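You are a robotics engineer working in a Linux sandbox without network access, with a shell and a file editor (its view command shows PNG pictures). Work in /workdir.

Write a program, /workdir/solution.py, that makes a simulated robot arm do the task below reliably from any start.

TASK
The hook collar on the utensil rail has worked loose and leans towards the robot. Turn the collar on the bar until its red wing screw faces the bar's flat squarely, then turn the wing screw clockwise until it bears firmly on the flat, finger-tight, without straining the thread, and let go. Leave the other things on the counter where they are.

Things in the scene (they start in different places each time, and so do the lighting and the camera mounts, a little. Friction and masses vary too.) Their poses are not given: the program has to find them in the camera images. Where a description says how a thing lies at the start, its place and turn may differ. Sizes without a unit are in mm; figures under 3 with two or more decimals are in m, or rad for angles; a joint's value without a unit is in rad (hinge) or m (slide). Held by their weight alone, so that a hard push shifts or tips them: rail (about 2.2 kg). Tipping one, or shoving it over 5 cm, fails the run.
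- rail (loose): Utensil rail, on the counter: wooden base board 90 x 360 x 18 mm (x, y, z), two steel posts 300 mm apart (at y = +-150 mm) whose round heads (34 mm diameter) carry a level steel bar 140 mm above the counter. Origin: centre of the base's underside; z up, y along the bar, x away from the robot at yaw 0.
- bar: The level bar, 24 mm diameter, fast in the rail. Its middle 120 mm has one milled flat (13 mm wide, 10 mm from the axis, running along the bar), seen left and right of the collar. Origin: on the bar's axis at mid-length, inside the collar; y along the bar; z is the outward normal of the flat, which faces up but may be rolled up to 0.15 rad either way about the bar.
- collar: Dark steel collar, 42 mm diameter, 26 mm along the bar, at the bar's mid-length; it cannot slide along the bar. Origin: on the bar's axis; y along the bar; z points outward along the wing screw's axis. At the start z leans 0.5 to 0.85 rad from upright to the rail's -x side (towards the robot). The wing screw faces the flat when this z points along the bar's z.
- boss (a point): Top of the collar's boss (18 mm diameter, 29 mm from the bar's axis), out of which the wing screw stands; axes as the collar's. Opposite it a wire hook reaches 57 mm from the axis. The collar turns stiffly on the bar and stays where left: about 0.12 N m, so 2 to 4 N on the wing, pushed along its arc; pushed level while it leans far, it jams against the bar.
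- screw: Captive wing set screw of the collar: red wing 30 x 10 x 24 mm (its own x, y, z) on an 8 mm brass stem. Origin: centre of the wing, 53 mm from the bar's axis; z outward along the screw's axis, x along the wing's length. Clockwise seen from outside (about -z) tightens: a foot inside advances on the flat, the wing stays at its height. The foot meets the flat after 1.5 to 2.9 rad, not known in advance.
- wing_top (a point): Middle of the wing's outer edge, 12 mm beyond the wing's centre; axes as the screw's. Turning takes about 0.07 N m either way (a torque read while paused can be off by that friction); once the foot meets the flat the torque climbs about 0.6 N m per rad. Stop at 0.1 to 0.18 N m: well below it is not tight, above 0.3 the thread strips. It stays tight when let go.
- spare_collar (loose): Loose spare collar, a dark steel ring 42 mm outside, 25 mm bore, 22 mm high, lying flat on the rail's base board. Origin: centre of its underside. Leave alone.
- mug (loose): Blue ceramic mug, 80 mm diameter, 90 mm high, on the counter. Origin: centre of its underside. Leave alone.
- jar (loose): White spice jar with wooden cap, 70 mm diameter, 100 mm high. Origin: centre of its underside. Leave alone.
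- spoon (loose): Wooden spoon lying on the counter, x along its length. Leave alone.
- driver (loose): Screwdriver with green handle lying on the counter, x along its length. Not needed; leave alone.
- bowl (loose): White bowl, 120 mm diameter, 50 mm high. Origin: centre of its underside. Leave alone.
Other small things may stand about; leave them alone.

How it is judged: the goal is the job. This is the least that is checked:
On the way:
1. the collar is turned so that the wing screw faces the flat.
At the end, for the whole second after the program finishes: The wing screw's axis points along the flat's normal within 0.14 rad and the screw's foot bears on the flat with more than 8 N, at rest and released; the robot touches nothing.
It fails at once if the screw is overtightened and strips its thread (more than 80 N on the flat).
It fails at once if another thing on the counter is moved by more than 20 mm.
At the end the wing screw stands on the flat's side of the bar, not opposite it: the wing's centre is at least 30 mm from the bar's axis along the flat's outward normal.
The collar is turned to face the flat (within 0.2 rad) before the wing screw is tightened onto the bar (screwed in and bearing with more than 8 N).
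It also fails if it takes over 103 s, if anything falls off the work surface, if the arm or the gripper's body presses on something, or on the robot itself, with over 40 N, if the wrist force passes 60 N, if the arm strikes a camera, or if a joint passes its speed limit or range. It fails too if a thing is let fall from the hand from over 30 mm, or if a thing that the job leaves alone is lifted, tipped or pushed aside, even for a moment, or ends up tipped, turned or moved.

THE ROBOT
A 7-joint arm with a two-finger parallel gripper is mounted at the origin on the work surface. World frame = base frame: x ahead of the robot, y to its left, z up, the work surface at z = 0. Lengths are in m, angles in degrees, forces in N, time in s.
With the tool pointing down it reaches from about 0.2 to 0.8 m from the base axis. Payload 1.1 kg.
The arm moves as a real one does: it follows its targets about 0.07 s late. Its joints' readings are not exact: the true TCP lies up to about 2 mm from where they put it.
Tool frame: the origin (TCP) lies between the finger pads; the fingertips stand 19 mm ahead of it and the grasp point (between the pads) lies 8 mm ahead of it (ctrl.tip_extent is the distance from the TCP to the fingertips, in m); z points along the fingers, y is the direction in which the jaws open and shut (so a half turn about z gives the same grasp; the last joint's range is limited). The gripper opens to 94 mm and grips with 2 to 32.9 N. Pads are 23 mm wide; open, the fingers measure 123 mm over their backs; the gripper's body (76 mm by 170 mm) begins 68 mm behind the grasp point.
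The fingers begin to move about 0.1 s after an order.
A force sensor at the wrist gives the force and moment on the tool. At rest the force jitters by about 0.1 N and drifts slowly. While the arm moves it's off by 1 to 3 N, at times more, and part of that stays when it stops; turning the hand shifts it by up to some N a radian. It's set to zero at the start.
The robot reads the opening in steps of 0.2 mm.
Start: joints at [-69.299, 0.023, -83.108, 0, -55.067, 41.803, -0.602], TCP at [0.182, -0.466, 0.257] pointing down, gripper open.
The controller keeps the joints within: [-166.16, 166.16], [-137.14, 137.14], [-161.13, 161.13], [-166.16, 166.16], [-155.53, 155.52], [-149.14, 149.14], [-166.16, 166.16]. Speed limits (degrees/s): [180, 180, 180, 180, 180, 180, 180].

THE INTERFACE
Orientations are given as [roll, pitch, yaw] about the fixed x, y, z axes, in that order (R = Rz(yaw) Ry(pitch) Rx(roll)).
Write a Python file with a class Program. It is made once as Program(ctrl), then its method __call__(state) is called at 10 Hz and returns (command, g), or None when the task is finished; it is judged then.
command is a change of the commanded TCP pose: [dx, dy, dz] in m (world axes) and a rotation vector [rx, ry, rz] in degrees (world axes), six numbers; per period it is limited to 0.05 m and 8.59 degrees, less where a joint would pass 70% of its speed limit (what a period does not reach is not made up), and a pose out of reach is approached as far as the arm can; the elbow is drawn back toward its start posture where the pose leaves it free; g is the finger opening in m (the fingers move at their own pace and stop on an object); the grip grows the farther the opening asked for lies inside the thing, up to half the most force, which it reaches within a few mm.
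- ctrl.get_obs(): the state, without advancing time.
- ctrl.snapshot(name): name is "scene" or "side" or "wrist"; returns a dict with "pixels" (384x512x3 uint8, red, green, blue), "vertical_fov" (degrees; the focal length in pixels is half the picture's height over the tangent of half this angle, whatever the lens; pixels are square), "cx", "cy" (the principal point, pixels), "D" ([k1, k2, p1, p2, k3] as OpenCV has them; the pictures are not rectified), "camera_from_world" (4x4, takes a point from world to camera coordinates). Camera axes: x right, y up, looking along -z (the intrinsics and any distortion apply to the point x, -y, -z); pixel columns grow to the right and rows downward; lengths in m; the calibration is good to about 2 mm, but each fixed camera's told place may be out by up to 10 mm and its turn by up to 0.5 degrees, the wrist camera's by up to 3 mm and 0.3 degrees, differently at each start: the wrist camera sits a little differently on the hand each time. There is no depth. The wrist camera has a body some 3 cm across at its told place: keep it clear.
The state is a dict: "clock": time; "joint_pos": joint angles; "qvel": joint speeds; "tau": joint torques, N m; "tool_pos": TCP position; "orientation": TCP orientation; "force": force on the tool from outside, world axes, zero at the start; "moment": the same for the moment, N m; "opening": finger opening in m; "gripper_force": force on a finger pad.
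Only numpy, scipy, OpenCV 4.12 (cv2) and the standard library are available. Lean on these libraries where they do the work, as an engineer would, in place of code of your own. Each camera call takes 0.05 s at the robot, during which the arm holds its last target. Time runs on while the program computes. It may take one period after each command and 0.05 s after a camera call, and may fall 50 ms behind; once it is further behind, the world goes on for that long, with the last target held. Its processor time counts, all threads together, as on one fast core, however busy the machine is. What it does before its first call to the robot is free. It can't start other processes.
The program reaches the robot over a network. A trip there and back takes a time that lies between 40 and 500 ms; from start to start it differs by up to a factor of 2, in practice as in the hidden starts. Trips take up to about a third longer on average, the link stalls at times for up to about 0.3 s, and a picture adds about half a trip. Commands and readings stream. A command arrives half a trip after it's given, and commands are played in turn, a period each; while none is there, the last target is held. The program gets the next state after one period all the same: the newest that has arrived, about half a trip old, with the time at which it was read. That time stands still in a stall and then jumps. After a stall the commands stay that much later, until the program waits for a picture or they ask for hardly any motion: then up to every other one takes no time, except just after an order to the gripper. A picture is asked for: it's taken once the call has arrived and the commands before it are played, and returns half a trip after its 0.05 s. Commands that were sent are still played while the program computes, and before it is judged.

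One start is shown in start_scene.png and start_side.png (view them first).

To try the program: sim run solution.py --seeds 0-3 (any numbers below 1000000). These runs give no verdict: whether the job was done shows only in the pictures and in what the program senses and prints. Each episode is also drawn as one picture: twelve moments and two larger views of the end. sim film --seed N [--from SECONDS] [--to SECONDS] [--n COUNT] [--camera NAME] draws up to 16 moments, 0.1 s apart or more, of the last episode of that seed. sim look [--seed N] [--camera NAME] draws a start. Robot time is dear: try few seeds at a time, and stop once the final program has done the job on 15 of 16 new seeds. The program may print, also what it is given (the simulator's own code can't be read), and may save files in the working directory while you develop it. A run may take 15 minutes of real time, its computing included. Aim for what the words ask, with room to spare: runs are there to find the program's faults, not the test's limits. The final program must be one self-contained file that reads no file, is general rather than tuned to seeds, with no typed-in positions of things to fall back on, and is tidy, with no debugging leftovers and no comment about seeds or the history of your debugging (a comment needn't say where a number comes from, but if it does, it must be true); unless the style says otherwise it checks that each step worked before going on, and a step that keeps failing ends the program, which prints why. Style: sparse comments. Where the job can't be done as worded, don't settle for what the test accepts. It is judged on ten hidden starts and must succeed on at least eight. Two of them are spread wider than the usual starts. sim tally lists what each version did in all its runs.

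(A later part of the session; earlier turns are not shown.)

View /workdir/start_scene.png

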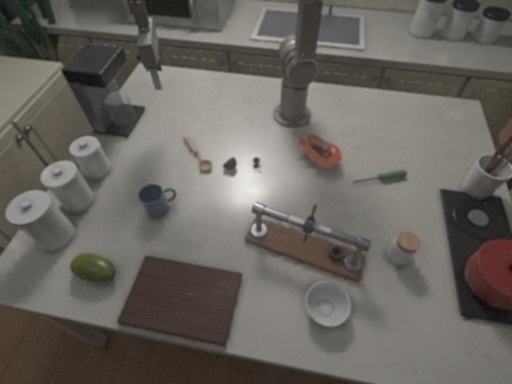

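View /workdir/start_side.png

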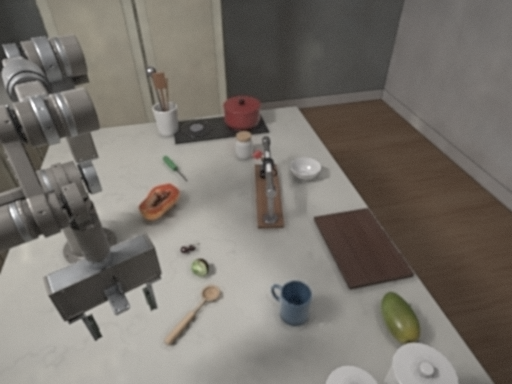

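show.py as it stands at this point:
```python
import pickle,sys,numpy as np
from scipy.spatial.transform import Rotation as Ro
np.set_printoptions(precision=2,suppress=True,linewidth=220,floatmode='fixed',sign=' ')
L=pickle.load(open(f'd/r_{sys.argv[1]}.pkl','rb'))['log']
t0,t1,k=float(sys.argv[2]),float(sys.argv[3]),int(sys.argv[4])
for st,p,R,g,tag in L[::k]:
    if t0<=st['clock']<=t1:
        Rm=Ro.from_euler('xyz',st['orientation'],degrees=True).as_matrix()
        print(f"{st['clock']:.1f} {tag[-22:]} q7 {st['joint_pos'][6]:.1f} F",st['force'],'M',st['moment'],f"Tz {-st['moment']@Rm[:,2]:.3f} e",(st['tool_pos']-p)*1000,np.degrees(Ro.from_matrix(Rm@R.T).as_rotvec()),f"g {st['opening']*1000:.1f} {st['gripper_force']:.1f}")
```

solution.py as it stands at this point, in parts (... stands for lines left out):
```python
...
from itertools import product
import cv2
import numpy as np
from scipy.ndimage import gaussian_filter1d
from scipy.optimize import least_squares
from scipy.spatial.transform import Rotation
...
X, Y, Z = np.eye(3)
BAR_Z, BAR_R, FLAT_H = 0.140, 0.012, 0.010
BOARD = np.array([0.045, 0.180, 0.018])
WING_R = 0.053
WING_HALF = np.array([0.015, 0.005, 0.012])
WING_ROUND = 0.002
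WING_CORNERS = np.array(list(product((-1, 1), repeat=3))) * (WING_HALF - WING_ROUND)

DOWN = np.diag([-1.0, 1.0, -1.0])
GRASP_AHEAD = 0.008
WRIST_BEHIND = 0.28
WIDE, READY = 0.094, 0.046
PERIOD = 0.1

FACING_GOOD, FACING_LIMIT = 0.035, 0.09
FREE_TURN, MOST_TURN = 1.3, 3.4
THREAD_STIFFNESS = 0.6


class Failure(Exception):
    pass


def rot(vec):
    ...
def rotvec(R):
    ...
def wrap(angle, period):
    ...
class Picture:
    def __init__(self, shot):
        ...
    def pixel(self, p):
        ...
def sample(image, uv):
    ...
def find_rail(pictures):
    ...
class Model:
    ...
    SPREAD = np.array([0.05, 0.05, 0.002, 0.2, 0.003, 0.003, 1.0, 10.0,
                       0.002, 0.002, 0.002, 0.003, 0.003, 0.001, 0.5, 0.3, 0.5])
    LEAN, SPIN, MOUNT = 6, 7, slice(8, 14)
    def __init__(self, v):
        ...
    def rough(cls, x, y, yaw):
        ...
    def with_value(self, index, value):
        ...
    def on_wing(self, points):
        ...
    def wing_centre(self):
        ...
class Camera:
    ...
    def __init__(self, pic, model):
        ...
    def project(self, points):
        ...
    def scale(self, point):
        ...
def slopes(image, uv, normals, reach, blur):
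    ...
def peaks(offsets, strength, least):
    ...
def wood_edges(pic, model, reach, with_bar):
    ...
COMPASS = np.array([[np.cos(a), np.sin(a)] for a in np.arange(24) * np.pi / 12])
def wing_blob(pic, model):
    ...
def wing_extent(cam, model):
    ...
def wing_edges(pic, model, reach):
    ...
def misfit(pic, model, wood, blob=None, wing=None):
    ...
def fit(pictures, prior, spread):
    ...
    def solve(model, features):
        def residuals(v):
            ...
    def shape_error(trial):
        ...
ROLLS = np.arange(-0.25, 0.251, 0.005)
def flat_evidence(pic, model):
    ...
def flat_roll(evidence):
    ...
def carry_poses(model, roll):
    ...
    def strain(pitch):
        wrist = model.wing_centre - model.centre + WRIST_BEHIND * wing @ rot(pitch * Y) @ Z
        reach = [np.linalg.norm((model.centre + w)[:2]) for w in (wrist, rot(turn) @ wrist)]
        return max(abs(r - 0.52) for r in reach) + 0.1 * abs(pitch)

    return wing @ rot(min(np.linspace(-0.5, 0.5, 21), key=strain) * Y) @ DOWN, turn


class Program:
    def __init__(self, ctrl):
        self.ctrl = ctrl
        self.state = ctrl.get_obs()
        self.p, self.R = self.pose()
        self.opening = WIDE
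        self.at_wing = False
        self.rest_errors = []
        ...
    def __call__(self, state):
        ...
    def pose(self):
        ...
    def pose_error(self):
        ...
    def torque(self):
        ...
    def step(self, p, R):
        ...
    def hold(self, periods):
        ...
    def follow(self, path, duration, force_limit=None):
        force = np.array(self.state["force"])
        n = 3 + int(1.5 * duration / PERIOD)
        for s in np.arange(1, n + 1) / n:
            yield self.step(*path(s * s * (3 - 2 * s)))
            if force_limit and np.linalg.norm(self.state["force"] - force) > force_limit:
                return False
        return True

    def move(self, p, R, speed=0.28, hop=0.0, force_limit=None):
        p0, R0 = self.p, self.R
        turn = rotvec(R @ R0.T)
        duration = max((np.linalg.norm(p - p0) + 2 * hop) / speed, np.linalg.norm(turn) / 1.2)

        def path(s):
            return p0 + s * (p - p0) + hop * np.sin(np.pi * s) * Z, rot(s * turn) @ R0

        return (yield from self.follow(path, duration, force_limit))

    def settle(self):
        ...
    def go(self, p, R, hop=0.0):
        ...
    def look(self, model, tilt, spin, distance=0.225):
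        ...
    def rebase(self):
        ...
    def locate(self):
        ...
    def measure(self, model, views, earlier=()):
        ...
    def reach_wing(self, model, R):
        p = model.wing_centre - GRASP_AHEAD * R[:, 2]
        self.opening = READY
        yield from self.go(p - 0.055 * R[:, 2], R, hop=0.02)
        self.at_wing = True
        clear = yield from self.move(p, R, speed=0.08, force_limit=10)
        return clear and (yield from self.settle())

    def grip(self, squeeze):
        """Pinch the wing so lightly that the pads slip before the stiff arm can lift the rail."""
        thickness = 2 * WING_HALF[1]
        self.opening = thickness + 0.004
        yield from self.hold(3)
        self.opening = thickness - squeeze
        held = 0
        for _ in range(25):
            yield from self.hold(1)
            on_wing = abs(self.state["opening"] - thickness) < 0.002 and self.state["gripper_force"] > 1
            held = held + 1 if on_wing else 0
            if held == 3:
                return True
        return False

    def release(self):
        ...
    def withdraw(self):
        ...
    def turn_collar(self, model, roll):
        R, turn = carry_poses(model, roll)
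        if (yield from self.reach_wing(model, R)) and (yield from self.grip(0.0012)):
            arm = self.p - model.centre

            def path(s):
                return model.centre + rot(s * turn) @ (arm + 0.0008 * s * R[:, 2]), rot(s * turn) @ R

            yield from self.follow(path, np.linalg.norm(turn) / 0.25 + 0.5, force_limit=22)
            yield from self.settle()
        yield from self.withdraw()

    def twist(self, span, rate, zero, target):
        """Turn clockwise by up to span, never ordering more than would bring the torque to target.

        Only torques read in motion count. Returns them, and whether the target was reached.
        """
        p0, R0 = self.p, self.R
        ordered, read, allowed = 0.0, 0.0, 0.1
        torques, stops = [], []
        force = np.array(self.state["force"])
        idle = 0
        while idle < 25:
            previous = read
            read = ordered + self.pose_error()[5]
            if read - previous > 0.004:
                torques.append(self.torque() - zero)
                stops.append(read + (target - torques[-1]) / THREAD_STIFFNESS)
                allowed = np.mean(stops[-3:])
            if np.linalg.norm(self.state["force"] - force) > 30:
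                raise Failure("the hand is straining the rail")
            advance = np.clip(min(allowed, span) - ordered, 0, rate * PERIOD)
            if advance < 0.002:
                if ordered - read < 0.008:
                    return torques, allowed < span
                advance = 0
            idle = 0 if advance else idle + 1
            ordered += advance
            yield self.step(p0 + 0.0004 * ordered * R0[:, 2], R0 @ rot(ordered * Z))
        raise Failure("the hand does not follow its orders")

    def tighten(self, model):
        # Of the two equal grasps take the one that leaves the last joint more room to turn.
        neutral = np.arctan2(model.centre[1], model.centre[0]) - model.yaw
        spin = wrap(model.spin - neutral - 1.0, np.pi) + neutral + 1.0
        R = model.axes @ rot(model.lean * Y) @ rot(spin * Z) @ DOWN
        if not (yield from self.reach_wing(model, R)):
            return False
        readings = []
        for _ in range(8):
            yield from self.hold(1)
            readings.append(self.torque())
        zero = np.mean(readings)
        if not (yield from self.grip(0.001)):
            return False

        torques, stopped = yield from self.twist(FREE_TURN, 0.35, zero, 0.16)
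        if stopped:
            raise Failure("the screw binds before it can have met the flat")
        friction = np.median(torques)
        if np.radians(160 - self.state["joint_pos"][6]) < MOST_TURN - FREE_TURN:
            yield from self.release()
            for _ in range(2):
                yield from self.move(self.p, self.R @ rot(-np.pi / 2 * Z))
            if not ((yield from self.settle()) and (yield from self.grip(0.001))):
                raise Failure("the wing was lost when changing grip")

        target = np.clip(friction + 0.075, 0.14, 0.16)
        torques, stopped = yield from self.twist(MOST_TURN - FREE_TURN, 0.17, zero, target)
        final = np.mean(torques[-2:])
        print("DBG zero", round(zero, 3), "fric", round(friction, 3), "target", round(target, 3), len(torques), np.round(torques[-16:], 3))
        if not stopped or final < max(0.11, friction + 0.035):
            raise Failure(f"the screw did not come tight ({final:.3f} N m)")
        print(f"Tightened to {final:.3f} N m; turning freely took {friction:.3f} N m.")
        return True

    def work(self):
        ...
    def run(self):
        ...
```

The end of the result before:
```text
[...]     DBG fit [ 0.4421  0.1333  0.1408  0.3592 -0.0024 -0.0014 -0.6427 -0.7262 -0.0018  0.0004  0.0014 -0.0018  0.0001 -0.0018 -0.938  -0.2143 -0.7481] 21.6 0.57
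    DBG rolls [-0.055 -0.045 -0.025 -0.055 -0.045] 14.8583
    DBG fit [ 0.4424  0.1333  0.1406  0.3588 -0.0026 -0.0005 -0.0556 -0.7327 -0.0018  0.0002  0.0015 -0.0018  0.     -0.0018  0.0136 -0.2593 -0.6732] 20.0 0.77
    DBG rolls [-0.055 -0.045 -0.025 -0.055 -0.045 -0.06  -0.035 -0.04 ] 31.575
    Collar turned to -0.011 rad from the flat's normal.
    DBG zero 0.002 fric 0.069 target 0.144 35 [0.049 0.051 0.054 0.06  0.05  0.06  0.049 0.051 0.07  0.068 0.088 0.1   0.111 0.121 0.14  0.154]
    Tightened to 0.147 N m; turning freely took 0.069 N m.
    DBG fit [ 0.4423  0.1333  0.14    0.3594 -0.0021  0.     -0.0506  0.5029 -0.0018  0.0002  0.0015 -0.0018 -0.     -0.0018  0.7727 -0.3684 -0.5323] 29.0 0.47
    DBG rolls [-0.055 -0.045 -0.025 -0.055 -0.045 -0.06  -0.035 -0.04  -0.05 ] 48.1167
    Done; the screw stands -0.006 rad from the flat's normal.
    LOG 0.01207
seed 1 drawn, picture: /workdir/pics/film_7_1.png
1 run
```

```bash
cd /workdir; ls -t d | head -3; f=$(ls -t d/r_* | head -1 | sed 's/d\/r_//;s/.pkl//'); python3 show.py $f 17.5 24.5 2;echo; python3 show.py $f 34 45 2
```

View /workdir/pics/film_7_1.png

```text
r_0.01207.pkl
r_0.09437.pkl
s1_0.450_0.115.pkl
17.7 reach_wing/move/follow q7 8.0 F [ 0.57  1.40 -0.07] M [-0.24  0.07 -0.01] Tz -0.011 e [-1.81 -5.24 13.52] [ 0.10  0.02 -0.00] g 45.9 0.0
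17.9 reach_wing/move/follow q7 8.2 F [ 1.02  1.33  0.57] M [-0.22  0.07 -0.02] Tz -0.023 e [-1.22 -2.94  8.86] [ 0.11  0.02  0.03] g 45.9 0.0
18.1 reach_wing/settle/hold q7 8.2 F [ 0.60  0.74 -0.11] M [-0.22  0.07 -0.01] Tz -0.014 e [-0.44 -0.29  2.56] [ 0.11  0.03  0.03] g 45.9 0.0
18.3 reach_wing/settle/hold q7 8.2 F [ 0.52  0.29  0.38] M [-0.23  0.08 -0.01] Tz -0.019 e [-0.05  0.71  0.15] [ 0.10  0.02  0.02] g 45.9 0.0
18.5 /turn_collar/grip/hold q7 8.2 F [ 0.27  0.19  0.46] M [-0.22  0.08 -0.01] Tz -0.012 e [ 0.02  0.52  0.10] [ 0.07  0.00  0.02] g 45.9 0.0
18.7 /turn_collar/grip/hold q7 8.2 F [ 0.50  0.32  0.23] M [-0.22  0.08 -0.01] Tz -0.012 e [ 0.03  0.14 -0.06] [ 0.01 -0.00  0.01] g 34.8 0.0
18.9 /turn_collar/grip/hold q7 8.2 F [ 0.48  0.25  0.20] M [-0.22  0.07 -0.00] Tz -0.006 e [ 0.08  0.14 -0.04] [ 0.01 -0.01  0.01] g 14.5 0.0
19.1 /turn_collar/grip/hold q7 8.3 F [-0.19  0.76  0.55] M [-0.02  0.18  0.01] Tz -0.054 e [-0.01 -0.26 -0.23] [-0.06  0.01  0.00] g 9.9 16.4
19.3 ork/turn_collar/follow q7 8.3 F [-0.25  0.79  0.41] M [-0.03  0.18  0.02] Tz -0.047 e [-0.17 -0.32 -0.34] [ 0.01 -0.17  0.01] g 9.9 16.4
19.5 ork/turn_collar/follow q7 8.3 F [-3.20 -1.90 11.09] M [ 0.32  0.41  0.20] Tz -0.010 e [-0.60 -0.46 -0.79] [ 0.22 -0.62 -0.03] g 9.9 16.4
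19.7 ork/turn_collar/follow q7 8.6 F [-5.58 -3.61 12.46] M [ 0.10  0.52  0.32] Tz 0.085 e [-1.08 -0.53 -1.32] [ 0.49 -1.09 -0.12] g 9.9 16.4
19.9 ork/turn_collar/follow q7 9.2 F [-5.23 -3.46 12.49] M [ 0.15  0.56  0.33] Tz 0.082 e [-1.42 -0.67 -1.56] [ 0.63 -1.46 -0.13] g 9.9 16.5
20.1 ork/turn_collar/follow q7 10.1 F [-5.59 -3.00 12.34] M [ 0.13  0.60  0.34] Tz 0.081 e [-1.65 -0.77 -1.65] [ 0.74 -1.74 -0.13] g 9.9 16.4
20.3 ork/turn_collar/follow q7 11.1 F [-5.17 -2.80 12.41] M [ 0.13  0.55  0.32] Tz 0.085 e [-2.00 -0.92 -1.79] [ 0.87 -2.08 -0.12] g 9.9 16.4
20.5 ork/turn_collar/follow q7 12.2 F [-4.31 -2.95 12.03] M [ 0.12  0.56  0.29] Tz 0.073 e [-2.22 -1.04 -1.79] [ 0.96 -2.33 -0.13] g 9.9 16.4
20.7 ork/turn_collar/follow q7 13.4 F [-4.43 -3.29 13.29] M [ 0.12  0.56  0.29] Tz 0.079 e [-2.42 -1.12 -1.78] [ 1.04 -2.54 -0.13] g 9.9 16.4
20.9 ork/turn_collar/follow q7 14.7 F [-4.45 -3.53 12.41] M [ 0.10  0.55  0.27] Tz 0.080 e [-2.60 -1.21 -1.72] [ 1.10 -2.70 -0.13] g 9.9 16.4
21.1 ork/turn_collar/follow q7 16.1 F [-3.36 -3.05 12.66] M [ 0.09  0.56  0.26] Tz 0.077 e [-2.63 -1.26 -1.59] [ 1.12 -2.74 -0.13] g 9.9 16.4
21.3 ork/turn_collar/follow q7 17.4 F [-2.67 -1.98 12.56] M [ 0.08  0.56  0.22] Tz 0.044 e [-2.70 -1.30 -1.48] [ 1.14 -2.82 -0.13] g 9.9 16.4
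21.5 ork/turn_collar/follow q7 18.7 F [-2.77 -2.25 12.45] M [ 0.06  0.54  0.23] Tz 0.061 e [-2.83 -1.36 -1.37] [ 1.19 -2.94 -0.12] g 9.9 16.4
21.7 ork/turn_collar/follow q7 20.0 F [-2.18 -2.12 13.35] M [ 0.05  0.55  0.21] Tz 0.050 e [-2.72 -1.34 -1.17] [ 1.15 -2.84 -0.13] g 9.9 16.4
21.9 ork/turn_collar/follow q7 21.1 F [-2.11 -2.27 12.96] M [ 0.04  0.54  0.21] Tz 0.055 e [-2.75 -1.37 -1.04] [ 1.16 -2.88 -0.13] g 9.9 16.4
22.1 ork/turn_collar/follow q7 22.3 F [-0.94 -1.96 12.69] M [ 0.03  0.54  0.18] Tz 0.036 e [-2.63 -1.32 -0.89] [ 1.13 -2.78 -0.13] g 9.9 16.4
22.3 ork/turn_collar/follow q7 23.3 F [-0.63 -2.08 13.31] M [ 0.02  0.53  0.19] Tz 0.050 e [-2.48 -1.28 -0.73] [ 1.08 -2.64 -0.13] g 9.9 16.4
22.5 ork/turn_collar/follow q7 24.3 F [-0.74 -2.20 13.42] M [ 0.01  0.52  0.17] Tz 0.038 e [-2.18 -1.17 -0.57] [ 0.98 -2.39 -0.13] g 9.9 16.4
22.7 ork/turn_collar/follow q7 25.2 F [-0.05 -1.93 13.30] M [ 0.00  0.54  0.15] Tz 0.019 e [-2.00 -1.11 -0.48] [ 0.92 -2.24 -0.13] g 9.9 16.4
22.9 ork/turn_collar/follow q7 25.9 F [ 0.31 -1.22 13.01] M [-0.00  0.53  0.13] Tz 0.007 e [-1.71 -1.00 -0.38] [ 0.82 -1.97 -0.13] g 9.9 16.4
23.1 ork/turn_collar/follow q7 26.6 F [ 0.34 -0.72 12.73] M [-0.01  0.53  0.14] Tz 0.013 e [-1.36 -0.87 -0.31] [ 0.70 -1.66 -0.13] g 9.9 16.4
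23.3 ork/turn_collar/follow q7 27.2 F [ 0.77 -1.38 13.26] M [-0.01  0.53  0.13] Tz 0.006 e [-0.95 -0.69 -0.27] [ 0.56 -1.26 -0.13] g 9.9 16.4
23.5 ork/turn_collar/follow q7 27.6 F [ 0.82 -1.47 12.80] M [-0.02  0.53  0.14] Tz 0.019 e [-0.55 -0.55 -0.25] [ 0.42 -0.91 -0.13] g 9.9 16.4
23.7 ork/turn_collar/follow q7 27.9 F [ 1.12 -1.16 12.67] M [-0.02  0.54  0.12] Tz -0.005 e [-0.08 -0.36 -0.23] [ 0.25 -0.44 -0.13] g 9.9 16.4
23.9 urn_collar/settle/hold q7 28.0 F [ 1.20 -1.41 12.82] M [-0.03  0.54  0.13] Tz 0.006 e [ 0.25 -0.26 -0.23] [ 0.14 -0.16 -0.13] g 9.9 16.4
24.1 /withdraw/release/hold q7 28.0 F [ 1.24 -1.28 12.55] M [-0.03  0.52  0.13] Tz 0.007 e [ 0.26 -0.23 -0.23] [ 0.13 -0.13 -0.13] g 9.9 16.4
24.3 /withdraw/release/hold q7 28.0 F [ 1.10 -1.41 12.56] M [-0.02  0.51  0.13] Tz 0.015 e [ 0.27 -0.24 -0.23] [ 0.13 -0.13 -0.13] g 9.9 16.4
24.5 /withdraw/release/hold q7 28.0 F [ 0.79  0.95 -0.75] M [-0.12 -0.23 -0.03] Tz -0.034 e [ 0.13 -0.50 -1.89] [ 0.03  0.02 -0.14] g 39.6 0.0

34.1 reach_wing/move/follow q7 -142.6 F [-1.33  0.91 -0.30] M [-0.01  0.03  0.00] Tz 0.003 e [-0.46 -0.22 13.81] [ 0.01 -0.07  0.01] g 45.9 0.0
34.3 reach_wing/move/follow q7 -142.6 F [-1.83  0.52  0.24] M [-0.02  0.01  0.00] Tz 0.003 e [-0.75 -0.26 17.83] [ 0.06 -0.20  0.01] g 45.9 0.0
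34.5 reach_wing/move/follow q7 -142.6 F [-1.06  0.87  0.23] M [-0.02  0.03  0.00] Tz 0.003 e [-0.62 -0.22 18.45] [ 0.09 -0.31  0.01] g 45.9 0.0
34.7 reach_wing/move/follow q7 -142.6 F [-1.43  0.45  0.09] M [-0.02  0.03 -0.01] Tz -0.007 e [-0.68 -0.25 13.68] [ 0.02 -0.08  0.01] g 45.9 0.0
34.9 reach_wing/move/follow q7 -142.6 F [-0.91  0.11 -0.79] M [-0.03  0.03  0.00] Tz 0.002 e [-0.34 -0.13  6.00] [ 0.00  0.00  0.01] g 45.9 0.0
35.1 reach_wing/settle/hold q7 -142.6 F [-1.10  0.68  0.05] M [-0.03  0.02 -0.00] Tz -0.004 e [-0.09 -0.05  0.54] [-0.01  0.02  0.01] g 45.9 0.0
35.3 work/tighten/hold q7 -142.6 F [-1.30  1.15  0.43] M [-0.02  0.01  0.00] Tz 0.006 e [ 0.06 -0.01  0.10] [ 0.00  0.00  0.01] g 45.9 0.0
35.5 work/tighten/hold q7 -142.6 F [-1.37  1.13  0.40] M [-0.02  0.02  0.01] Tz 0.011 e [ 0.05 -0.00  0.10] [ 0.00  0.00  0.01] g 45.9 0.0
35.7 work/tighten/hold q7 -142.6 F [-1.45  1.13  0.42] M [-0.02  0.02  0.00] Tz 0.005 e [ 0.06 -0.02  0.09] [ 0.00  0.00  0.01] g 45.9 0.0
35.9 work/tighten/hold q7 -142.6 F [-1.33  1.11  0.43] M [-0.02  0.02 -0.01] Tz -0.005 e [ 0.06  0.00  0.10] [ 0.00  0.00  0.01] g 45.9 0.0
36.1 work/tighten/grip/hold q7 -142.6 F [-1.33  1.11  0.48] M [-0.02  0.01 -0.01] Tz -0.008 e [ 0.04 -0.01  0.10] [ 0.00  0.01  0.01] g 45.9 0.0
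36.3 work/tighten/grip/hold q7 -142.6 F [-1.48  0.99  0.29] M [-0.02  0.02  0.00] Tz 0.004 e [ 0.38  0.08  0.18] [ 0.01 -0.05  0.01] g 45.9 0.0
36.5 work/tighten/grip/hold q7 -142.6 F [-1.49  1.02  0.29] M [-0.02  0.01 -0.01] Tz -0.006 e [ 0.39  0.08  0.18] [ 0.01 -0.05  0.01] g 18.0 0.0
36.7 work/tighten/grip/hold q7 -142.6 F [-0.43  2.78 -0.24] M [ 0.25 -0.07  0.05] Tz 0.039 e [ 0.47  0.27  0.21] [ 0.04 -0.06  0.02] g 9.9 4.8
36.9 work/tighten/twist q7 -142.6 F [-0.95  0.56 -0.04] M [-0.12 -0.05  0.05] Tz 0.058 e [ 0.46  0.31  0.21] [-0.06 -0.09  2.02] g 9.9 16.4
37.1 work/tighten/twist q7 -141.9 F [-1.00  0.23 -0.01] M [-0.14 -0.04  0.07] Tz 0.075 e [ 0.44  0.29  0.22] [-0.24 -0.15  5.35] g 9.9 16.4
37.3 work/tighten/twist q7 -138.1 F [-1.25  0.14  0.07] M [-0.22  0.00  0.07] Tz 0.086 e [ 0.43  0.30  0.26] [-0.25 -0.15  5.50] g 9.9 16.4
37.5 work/tighten/twist q7 -134.0 F [-0.86 -0.38  0.11] M [-0.30  0.05  0.06] Tz 0.081 e [ 0.40  0.25  0.27] [-0.26 -0.14  5.50] g 9.9 16.4
37.7 work/tighten/twist q7 -130.0 F [-1.36 -0.42  0.07] M [-0.38  0.09  0.06] Tz 0.079 e [ 0.38  0.24  0.30] [-0.26 -0.14  5.50] g 9.9 16.4
37.9 work/tighten/twist q7 -126.0 F [-1.92 -1.25  0.52] M [-0.45  0.15  0.05] Tz 0.075 e [ 0.37  0.23  0.34] [-0.26 -0.14  5.50] g 9.9 16.4
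38.1 work/tighten/twist q7 -122.0 F [-2.04 -0.76 -0.25] M [-0.49  0.07  0.05] Tz 0.072 e [ 0.32  0.20  0.34] [-0.26 -0.13  5.50] g 9.9 16.4
38.3 work/tighten/twist q7 -117.8 F [-0.66 -1.82  0.19] M [-0.55  0.14  0.05] Tz 0.081 e [ 0.30  0.19  0.39] [-0.26 -0.12  5.33] g 9.9 16.4
38.5 work/tighten/twist q7 -114.0 F [-1.50 -1.57  0.26] M [-0.58  0.09  0.04] Tz 0.069 e [ 0.26  0.15  0.40] [-0.27 -0.12  5.49] g 9.9 16.4
38.7 work/tighten/twist q7 -110.0 F [-1.66 -1.65  0.39] M [-0.64  0.14  0.04] Tz 0.075 e [ 0.25  0.13  0.44] [-0.27 -0.11  5.49] g 9.9 16.4
38.9 work/tighten/twist q7 -105.8 F [-2.19 -2.00 -0.13] M [-0.67  0.18  0.04] Tz 0.071 e [ 0.22  0.13  0.45] [-0.26 -0.11  5.33] g 9.9 16.4
39.1 work/tighten/twist q7 -102.0 F [-2.41 -1.63  3.50] M [-0.69  0.19  0.04] Tz 0.071 e [ 0.21  0.11  0.46] [-0.27 -0.11  5.49] g 9.9 16.4
39.3 work/tighten/twist q7 -97.9 F [-2.70 -1.99  3.89] M [-0.71  0.23  0.03] Tz 0.067 e [ 0.18  0.11  0.47] [-0.27 -0.11  5.49] g 9.9 16.4
39.5 work/tighten/twist q7 -93.9 F [-2.17 -1.35  3.38] M [-0.71  0.17  0.04] Tz 0.076 e [ 0.15  0.10  0.50] [-0.28 -0.10  5.49] g 9.9 16.4
39.7 work/tighten/twist q7 -89.8 F [-2.25 -1.93  3.94] M [-0.72  0.23  0.03] Tz 0.060 e [ 0.12  0.10  0.52] [-0.27 -0.09  5.33] g 9.9 16.4
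39.9 work/tighten/twist q7 -86.4 F [-3.18 -2.12  3.81] M [-0.73  0.28  0.04] Tz 0.072 e [ 0.10  0.09  0.53] [-0.30 -0.10  5.99] g 9.9 16.4
40.1 work/tighten/twist q7 -82.2 F [-3.08 -2.73  3.65] M [-0.72  0.33  0.03] Tz 0.066 e [ 0.09  0.09  0.57] [-0.29 -0.09  5.81] g 9.9 16.4
40.3 work/tighten/twist q7 -78.4 F [-2.53 -1.48  4.17] M [-0.70  0.37  0.03] Tz 0.057 e [ 0.07  0.09  0.60] [-0.30 -0.09  5.96] g 9.9 16.4
40.5 work/tighten/twist q7 -74.5 F [-2.31 -1.89  3.92] M [-0.67  0.30  0.03] Tz 0.062 e [ 0.03  0.09  0.61] [-0.31 -0.09  6.13] g 9.9 16.4
40.7 work/tighten/twist q7 -70.5 F [-2.74 -2.06  3.84] M [-0.66  0.38  0.04] Tz 0.064 e [ 0.02  0.08  0.64] [-0.11 -0.02  2.41] g 9.9 16.4
40.9 work/tighten/twist q7 -68.2 F [-2.79 -1.29  4.30] M [-0.64  0.41  0.03] Tz 0.061 e [ 0.01  0.09  0.65] [-0.04  0.00  1.06] g 9.9 16.4
41.1 work/tighten/twist q7 -67.9 F [-2.19 -1.46  7.63] M [-0.62  0.35  0.03] Tz 0.058 e [ 0.00  0.08  0.61] [-0.13 -0.03  2.75] g 9.9 16.4
41.3 work/tighten/twist q7 -66.2 F [-2.38 -1.32  7.90] M [-0.61  0.38  0.03] Tz 0.058 e [-0.02  0.08  0.61] [-0.14 -0.03  2.97] g 9.9 16.4
41.5 work/tighten/twist q7 -64.3 F [-3.43 -1.71  8.67] M [-0.61  0.44  0.03] Tz 0.057 e [-0.04  0.07  0.62] [-0.14 -0.03  2.97] g 9.9 16.4
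41.7 work/tighten/twist q7 -62.2 F [-3.61 -1.06  7.73] M [-0.60  0.46  0.03] Tz 0.054 e [-0.04  0.08  0.65] [-0.14 -0.02  2.89] g 9.9 16.4
41.9 work/tighten/twist q7 -60.4 F [-3.12 -1.86  8.00] M [-0.58  0.48  0.03] Tz 0.049 e [-0.06  0.09  0.65] [-0.14 -0.02  2.97] g 9.9 16.4
42.1 work/tighten/twist q7 -58.4 F [-3.65 -1.46  8.36] M [-0.55  0.50  0.04] Tz 0.065 e [-0.07  0.09  0.67] [-0.14 -0.02  2.97] g 9.9 16.4
42.3 work/tighten/twist q7 -56.5 F [-2.96 -1.15  8.47] M [-0.52  0.54  0.03] Tz 0.046 e [-0.07  0.09  0.67] [-0.14 -0.02  2.97] g 9.9 16.4
42.5 work/tighten/twist q7 -54.5 F [-3.01 -1.28  7.83] M [-0.50  0.56  0.03] Tz 0.045 e [-0.08  0.10  0.68] [-0.14 -0.02  2.97] g 9.9 16.4
42.7 work/tighten/twist q7 -52.6 F [-3.93 -0.66  8.13] M [-0.48  0.58  0.03] Tz 0.049 e [-0.09  0.11  0.71] [-0.14 -0.02  2.97] g 9.9 16.4
42.9 work/tighten/twist q7 -50.6 F [-3.93 -0.99  7.70] M [-0.46  0.60  0.04] Tz 0.052 e [-0.08  0.11  0.72] [-0.14 -0.02  2.97] g 9.9 16.4
43.1 work/tighten/twist q7 -48.7 F [-3.97 -1.25  8.03] M [-0.43  0.63  0.04] Tz 0.050 e [-0.10  0.12  0.73] [-0.14 -0.02  2.97] g 9.9 16.4
43.3 work/tighten/twist q7 -46.7 F [-3.88 -0.54  8.12] M [-0.41  0.66  0.05] Tz 0.056 e [-0.10  0.12  0.75] [-0.14 -0.02  2.97] g 9.9 16.4
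43.5 work/tighten/twist q7 -44.8 F [-3.85  0.02  8.49] M [-0.38  0.68  0.04] Tz 0.052 e [-0.12  0.12  0.76] [-0.14 -0.01  2.97] g 9.9 16.4
43.7 work/tighten/twist q7 -42.8 F [-3.99 -0.51  8.26] M [-0.33  0.70  0.05] Tz 0.051 e [-0.12  0.12  0.79] [-0.14 -0.01  2.97] g 9.9 16.4
43.9 work/tighten/twist q7 -40.9 F [-3.91 -0.43  8.88] M [-0.32  0.75  0.07] Tz 0.071 e [-0.14  0.14  0.78] [-0.14 -0.01  2.98] g 9.9 16.4
44.1 work/tighten/twist q7 -38.9 F [-4.47 -0.44  9.65] M [-0.30  0.79  0.09] Tz 0.089 e [-0.14  0.14  0.83] [-0.14 -0.01  2.99] g 9.9 16.5
44.3 work/tighten/twist q7 -37.0 F [-4.69  0.52  9.54] M [-0.24  0.74  0.11] Tz 0.113 e [-0.13  0.16  0.87] [-0.14 -0.01  3.01] g 9.9 16.5
44.5 work/tighten/twist q7 -35.1 F [-4.22  0.69 10.33] M [-0.21  0.76  0.14] Tz 0.142 e [-0.17  0.16  0.86] [-0.04  0.02  1.24] g 9.9 16.5
44.7 /withdraw/release/hold q7 -33.9 F [-4.21  0.43 10.03] M [-0.19  0.76  0.16] Tz 0.161 e [-0.16  0.16  0.88] [ 0.02  0.04  0.11] g 9.9 16.5
44.9 /withdraw/release/hold q7 -33.8 F [ 0.25  0.79  0.10] M [-0.02  0.03 -0.01] Tz -0.006 e [-0.32  0.09  0.12] [ 0.01  0.07 -0.02] g 16.8 0.0
```

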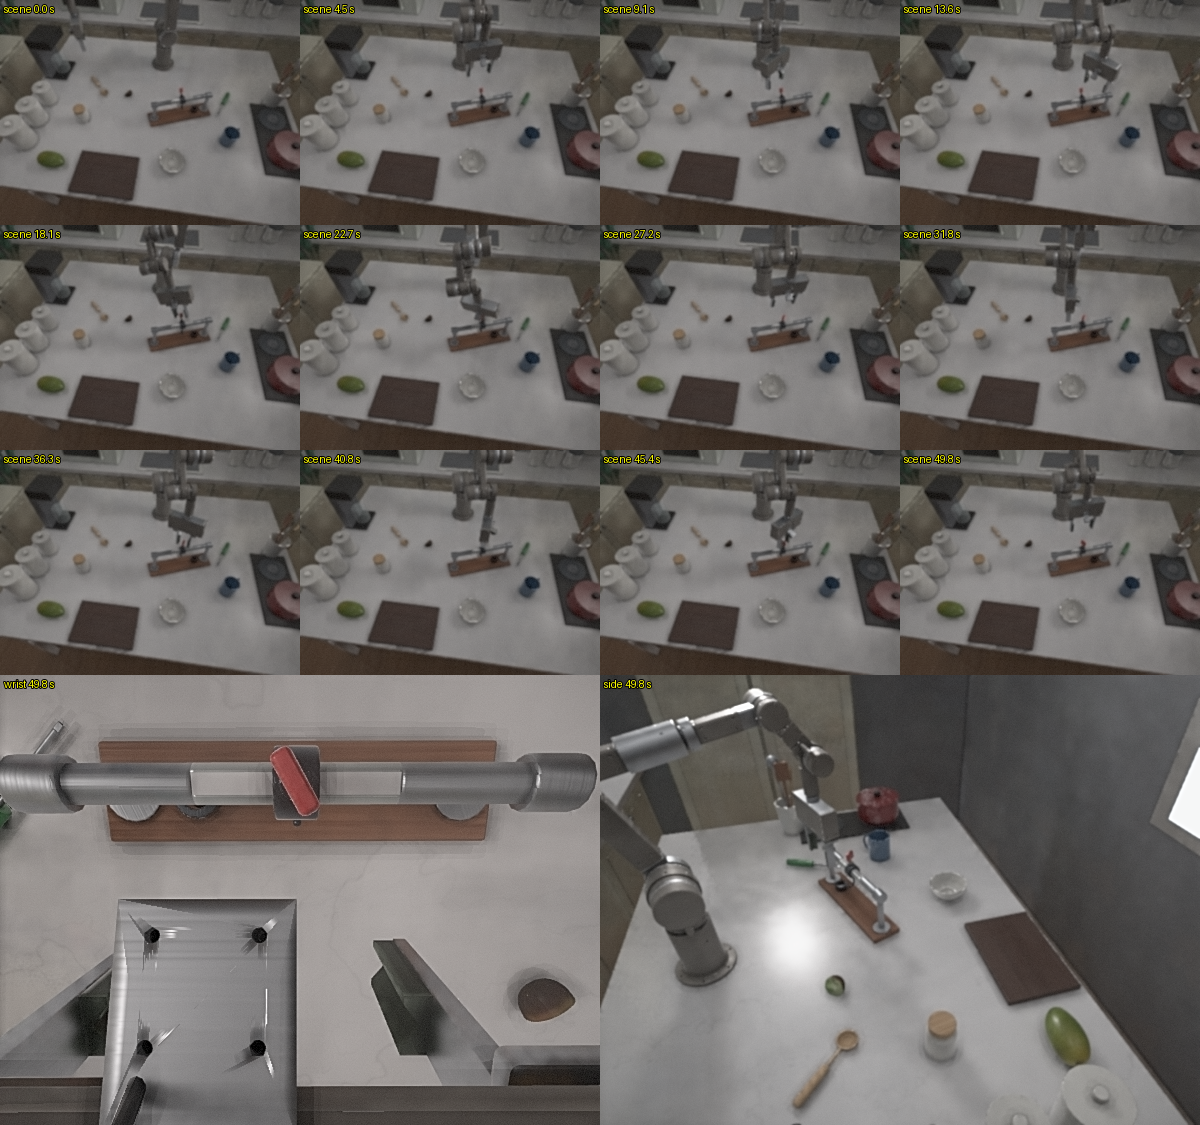

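```bash
cd /workdir; python3 - <<'E'
s=open('solution.py').read()
def rep(a,b):
    global s
    assert a in s,a
    s=s.replace(a,b)
rep('THREAD_STIFFNESS = 0.6','THREAD_STIFFNESS = 0.75  # N m/rad, on the high side so that the torque is approached from below')
rep('WIDE, READY = 0.094, 0.046','WIDE, READY, SHUT = 0.094, 0.046, 0.006')
rep('''class Program:
''','''class Press:
    """Keeps a light push along the screw: a pull would lift the rail, which then spins with it."""

    def __init__(self, free_force):
        self.free_force = free_force
        self.error = 0.0
        self.depth = 0.0

    def update(self, force, outward):
        push = (force - self.free_force) @ outward
        self.error += 0.6 * (np.clip(push, 3.0, 6.0) - push - self.error)
        self.depth = np.clip(self.depth + 1e-4 * self.error * PERIOD, -0.003, 0.003)
        return -(self.depth + 5e-5 * self.error) * outward


class Program:
''')
rep('''    def grip(self, squeeze):
        """Pinch the wing so lightly that the pads slip before the stiff arm can lift the rail."""
        thickness = 2 * WING_HALF[1]
        self.opening = thickness + 0.004
        yield from self.hold(3)
        self.opening = thickness - squeeze
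''','''    def grip(self):
        thickness = 2 * WING_HALF[1]
        self.press = Press(np.array(self.state["force"]))
        self.opening = thickness + 0.004
        yield from self.hold(3)
        self.opening = SHUT
''')
rep('''self.state["gripper_force"] > 1
''','''self.state["gripper_force"] > 5
''')
rep('self.grip(0.0012)','self.grip()');rep('self.grip(0.001)','self.grip()')
rep('''            arm = self.p - model.centre

            def path(s):
                return model.centre + rot(s * turn) @ (arm + 0.0008 * s * R[:, 2]), rot(s * turn) @ R

            yield from self.follow(path, np.linalg.norm(turn) / 0.25 + 0.5, force_limit=22)
''','''            arm = self.p - model.centre
            outward = model.axes @ model.screw @ Z

            def path(s):
                Q = rot(s * turn)
                give = self.press.update(self.state["force"], Q @ outward)
                return model.centre + Q @ arm + give, Q @ R

            yield from self.follow(path, np.linalg.norm(turn) / 0.22 + 0.5, force_limit=30)
''')
rep('''    def twist(self, span, rate, zero, target):''','''    def twist(self, p0, span, rate, zero, target):''')
rep('''        p0, R0 = self.p, self.R
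        ordered, read''','''        R0 = self.R
        ordered, read''')
rep('''        force = np.array(self.state["force"])
        idle = 0''','''        idle = 0''')
rep('''self.state["force"] - force) > 30:''','''self.state["force"] - self.press.free_force) > 35:''')
rep('''            yield self.step(p0 + 0.0004 * ordered * R0[:, 2], R0 @ rot(ordered * Z))''','''            give = self.press.update(self.state["force"], -R0[:, 2])
            yield self.step(p0 + give, R0 @ rot(ordered * Z))''')
rep('''        torques, stopped = yield from self.twist(FREE_TURN''','''        p = self.p
        torques, stopped = yield from self.twist(p, FREE_TURN''')
rep('self.twist(MOST_TURN','self.twist(p, MOST_TURN')
rep('self.move(self.p, self.R @ rot(-np.pi / 2 * Z))','self.move(p, self.R @ rot(-np.pi / 2 * Z))')
rep('np.clip(friction + 0.075, 0.14, 0.16)','np.clip(friction + 0.07, 0.14, 0.16)')
open('solution.py','w').write(s)

w=open('wrap.txt').read()
w=w.replace("""            print('LOG',f'{k:.5f}')
""","""            print('LOG',f'{k:.5f}')
            for key in ('turn_collar/follow','twist'):
                L=[l for l in s.log if key in l[4]]
                if L:
                    F=np.array([l[0]['force'] for l in L]);F=F-[l for l in s.log if 'reach_wing/settle' in l[4] and l[0]['clock']<L[0][0]['clock']][-1][0]['force']
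                    print(key,'Fz',F[:,2].min().round(1),F[:,2].max().round(1),'lat',np.hypot(*F[:,:2].T).max().round(1),'q7',L[0][0]['joint_pos'][6].round(),L[-1][0]['joint_pos'][6].round())
            Q=np.array([l[0]['joint_pos'] for l in s.log]);print('q',Q.min(0).round(),Q.max(0).round())
            print('Tz end',[round(-l[0]['moment']@Rotation.from_matrix(l[2]).apply(Z),3).item() for l in s.log[max([i for i,l in enumerate(s.log) if 'twist' in l[4]]+[0]):][:8]])
""").replace("k=abs(s.ctrl.shots[0][1]['camera_from_world'][0,3])","k=abs(s.ctrl.shots[1][1]['camera_from_world'][0,3])")
open('wrap.txt','w').write(w)
E
cat solution.py wrap.txt > dev.py; sim run dev.py --seeds 2-5
```

```text
seed 2: ran (66.43 s, 0.17 s of it while the program computed)
  peaks (forces smoothed over 0.04 s; joint_speed as a share of its limit): {'wrist_N': 10.9, 'joint_speed': 0.4}
  printed:
    DBG fit [ 0.6064 -0.0092  0.1391 -0.3285 -0.0023 -0.     -0.748   0.049   0.     -0.0002  0.0009 -0.      0.0022  0.0001 -1.0044 -0.1938 -0.436 ] 31.0 0.54
    DBG fit [ 0.6085 -0.0088  0.1414 -0.3301 -0.0003  0.0009 -0.7477  0.0649  0.0001  0.0017  0.0033  0.0024  0.0058 -0.0002 -1.112  -0.0435 -0.6534] 22.4 0.54
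    DBG rolls [0.03  0.065 0.095 0.025 0.005] 16.25
    DBG fit [ 0.6094 -0.0096  0.1413 -0.3326 -0.0016  0.0018  0.0261  0.0486  0.      0.0014  0.0035  0.0023  0.0058 -0.0002  0.2166 -0.1236 -0.5986] 21.0 0.67
    DBG rolls [0.03  0.065 0.095 0.025 0.005 0.045 0.06  0.045] 35.975
    Collar turned to -0.014 rad from the flat's normal.
    DBG zero 0.006 fric 0.07 target 0.14 79 [0.061 0.068 0.076 0.059 0.058 0.077 0.073 0.086 0.073 0.065 0.078 0.084 0.096 0.114 0.136 0.147]
    Tightened to 0.142 N m; turning freely took 0.070 N m.
    DBG fit [ 0.6095 -0.0099  0.1403 -0.3322 -0.      0.0022  0.0297  0.567   0.      0.0014  0.0035  0.0023  0.0057 -0.0002  0.2201 -0.2301 -0.5009] 30.0 0.7
    DBG rolls [ 0.03   0.065  0.095  0.025  0.005  0.045  0.06   0.045 -0.035] 64.6917
    Done; the screw stands -0.005 rad from the flat's normal.
    LOG 0.14894
    turn_collar/follow Fz -7.7 5.3 lat 4.7 q7 42.0 13.0
    twist Fz -10.2 9.1 lat 4.9 q7 15.0 -15.0
    q [ -69.  -23. -117.  -28.  -61.    7.  -91.] [ 17.  23. -59.   4. -40.  55. 100.]
    Tz end [0.143, 0.154, 0.145, 0.153, 0.006, 0.009, -0.002, 0.005]
seed 3: ran (60.78 s, 0.15 s of it while the program computed)
  peaks (forces smoothed over 0.04 s; joint_speed as a share of its limit): {'wrist_N': 14.24, 'joint_speed': 0.41}
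  printed:
    DBG fit [ 0.5675 -0.0041  0.139   0.0652 -0.0006  0.0015 -0.6649 -0.2774 -0.     -0.0002  0.001  -0.0015  0.0006  0.     -0.4576 -0.2688 -0.3155] 28.0 0.22
    DBG fit [ 0.5668 -0.0041  0.1409  0.0662 -0.0031  0.0009 -0.6572 -0.2894  0.0009 -0.001   0.0019 -0.0006 -0.0026 -0.0003 -0.6393 -0.2138 -0.5396] 21.0 0.43
    DBG rolls [-0.13  -0.13  -0.09  -0.12  -0.115] 15.3333
    DBG fit [ 0.5673 -0.0043  0.1405  0.0669 -0.0042  0.002  -0.1241 -0.2834  0.0007 -0.0009  0.0018 -0.0006 -0.0026 -0.0003 -0.0191 -0.2815 -0.5739] 20.333333333333332 0.65
    DBG rolls [-0.13  -0.13  -0.09  -0.12  -0.115 -0.135 -0.1   -0.115] 32.5833
    Collar turned to -0.004 rad from the flat's normal.
    DBG zero 0.01 fric 0.069 target 0.14 60 [0.06  0.051 0.071 0.079 0.075 0.067 0.066 0.072 0.066 0.067 0.082 0.101 0.11  0.125 0.126 0.136]
    Tightened to 0.131 N m; turning freely took 0.069 N m.
    DBG fit [ 0.5694 -0.0039  0.1402  0.059  -0.0045  0.0026 -0.1168  0.5623  0.0007 -0.0009  0.0018 -0.0006 -0.0026 -0.0003  0.5793 -0.4457 -0.4868] 28.0 0.74
    DBG rolls [-0.13  -0.13  -0.09  -0.12  -0.115 -0.135 -0.1   -0.115 -0.11 ] 59.0333
    Done; the screw stands +0.003 rad from the flat's normal.
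    LOG 0.14342
    turn_collar/follow Fz -0.0 11.0 lat 7.0 q7 2.0 10.0
    twist Fz -14.9 9.6 lat 6.8 q7 11.0 -37.0
    q [ -69.  -18. -106.   -1.  -62.   20.  -94.] [  8.  21. -62.   9. -47.  57.  86.]
    Tz end [0.14, 0.15, 0.152, 0.153, 0.013, -0.003, -0.004, 0.003]
seed 4: ran (52.18 s, 0.17 s of it while the program computed)
  peaks (forces smoothed over 0.04 s; joint_speed as a share of its limit): {'wrist_N': 9.61, 'joint_speed': 0.4}
  printed:
    DBG fit [ 0.5816 -0.0652  0.1375 -0.3318 -0.0013  0.0013 -0.6356 -0.6782 -0.     -0.0004  0.0023 -0.0015  0.0013  0.     -0.8174 -0.0845 -0.2975] 29.0 0.53
    DBG fit [ 0.5802 -0.0649  0.1419 -0.3324 -0.0018  0.0009 -0.6326 -0.6834 -0.     -0.0023  0.0052 -0.0005  0.0011 -0.0006 -0.9362 -0.0535 -0.6505] 21.4 0.76
    DBG rolls [0.025 0.025 0.08  0.02  0.015] 15.2167
    DBG fit [ 0.5802 -0.0651  0.1411 -0.3321 -0.0016  0.0015  0.023  -0.6772 -0.     -0.0023  0.0053 -0.0005  0.0008 -0.0006 -0.0819 -0.1818 -0.4655] 19.666666666666668 0.52
    DBG rolls [0.025 0.025 0.08  0.02  0.015 0.03  0.055 0.02 ] 32.8
    Collar turned to -0.012 rad from the flat's normal.
    DBG zero -0.012 fric 0.072 target 0.142 36 [0.073 0.074 0.07  0.074 0.074 0.089 0.079 0.078 0.072 0.08  0.073 0.098 0.106 0.115 0.126 0.135]
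    Tightened to 0.131 N m; turning freely took 0.072 N m.
    DBG fit [ 0.5802 -0.0651  0.1403 -0.3323 -0.0012  0.0023  0.0335  0.5616 -0.     -0.0023  0.0053 -0.0005  0.0007 -0.0006  0.1362 -0.1858 -0.4058] 29.0 0.51
    DBG rolls [0.025 0.025 0.08  0.02  0.015 0.03  0.055 0.02  0.035] 50.4667
    Done; the screw stands -0.002 rad from the flat's normal.
    LOG 0.10391
    turn_collar/follow Fz 1.5 8.8 lat 3.7 q7 52.0 48.0
    twist Fz 0.5 9.1 lat 2.7 q7 -129.0 -20.0
    q [ -69.  -22. -111.   -5.  -61.   11. -129.] [  1.  22. -60.   7. -43.  56.  95.]
    Tz end [0.123, 0.136, 0.126, 0.13, -0.012, -0.01, -0.007, -0.003]
seed 5: ran (76.81 s, 0.17 s of it while the program computed)
  peaks (forces smoothed over 0.04 s; joint_speed as a share of its limit): {'wrist_N': 12.89, 'joint_speed': 0.41}
  printed:
    DBG fit [ 0.5046  0.0241  0.1386 -0.1745 -0.0011  0.0004 -0.6318 -0.1567 -0.     -0.0003  0.0014 -0.0005  0.0011  0.     -0.6005 -0.1594 -0.503 ] 30.0 1.06
    DBG fit [ 0.5024  0.0259  0.1413 -0.1741 -0.002   0.0023 -0.6365 -0.2023  0.0012 -0.0027  0.0036  0.0025  0.0006  0.     -0.6942 -0.0639 -0.6904] 20.8 1.06
    DBG rolls [-0.13  -0.145 -0.105 -0.15  -0.155] 15.2583
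    DBG fit [ 0.5032  0.0272  0.1413 -0.1766 -0.0025  0.003  -0.1826 -0.1958  0.0013 -0.003   0.0037  0.0027  0.0006  0.      0.0615 -0.1408 -0.6321] 20.0 0.6
    DBG rolls [-0.13  -0.145 -0.105 -0.15  -0.155 -0.15  -0.125 -0.135] 31.8417
    Collar turned to -0.043 rad from the flat's normal.
    DBG fit [ 0.5033  0.0271  0.1414 -0.1761 -0.0023  0.0031 -0.1446 -0.1935  0.0012 -0.003   0.0038  0.0027  0.0005  0.     -0.018  -0.1026 -0.6139] 19.666666666666668 0.83
    DBG rolls [-0.13  -0.145 -0.105 -0.15  -0.155 -0.15  -0.125 -0.135 -0.14  -0.125 -0.135] 45.5
    Collar turned to -0.005 rad from the flat's normal.
    DBG zero -0.03 fric 0.104 target 0.16 67 [0.071 0.068 0.079 0.082 0.082 0.071 0.082 0.081 0.099 0.112 0.102 0.105 0.125 0.155 0.157 0.164]
    Tightened to 0.160 N m; turning freely took 0.104 N m.
    DBG fit [ 0.5036  0.0273  0.1407 -0.1763 -0.0033  0.0037 -0.1295  0.5105  0.0012 -0.003   0.0039  0.0026  0.0005  0.      0.5693 -0.2799 -0.479 ] 29.0 1.0
    DBG rolls [-0.13  -0.145 -0.105 -0.15  -0.155 -0.15  -0.125 -0.135 -0.14  -0.125 -0.135 -0.125] 75.0833
    Done; the screw stands +0.006 rad from the flat's normal.
    LOG 0.15006
    turn_collar/follow Fz 0.0 13.1 lat 6.9 q7 19.0 21.0
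    twist Fz -4.1 6.4 lat 6.7 q7 26.0 -16.0
    q [ -69.  -27. -112.   -5.  -65.   23.  -80.] [ 12.  19. -64.   8. -52.  60. 100.]
    Tz end [0.128, 0.136, 0.147, 0.143, -0.024, -0.025, -0.027, -0.033]
seed 2 drawn, picture: /workdir/pics/film_11_2.png
seed 3 drawn, picture: /workdir/pics/film_11_3.png
seed 4 drawn, picture: /workdir/pics/film_11_4.png
seed 5 drawn, picture: /workdir/pics/film_11_5.png
4 run
```

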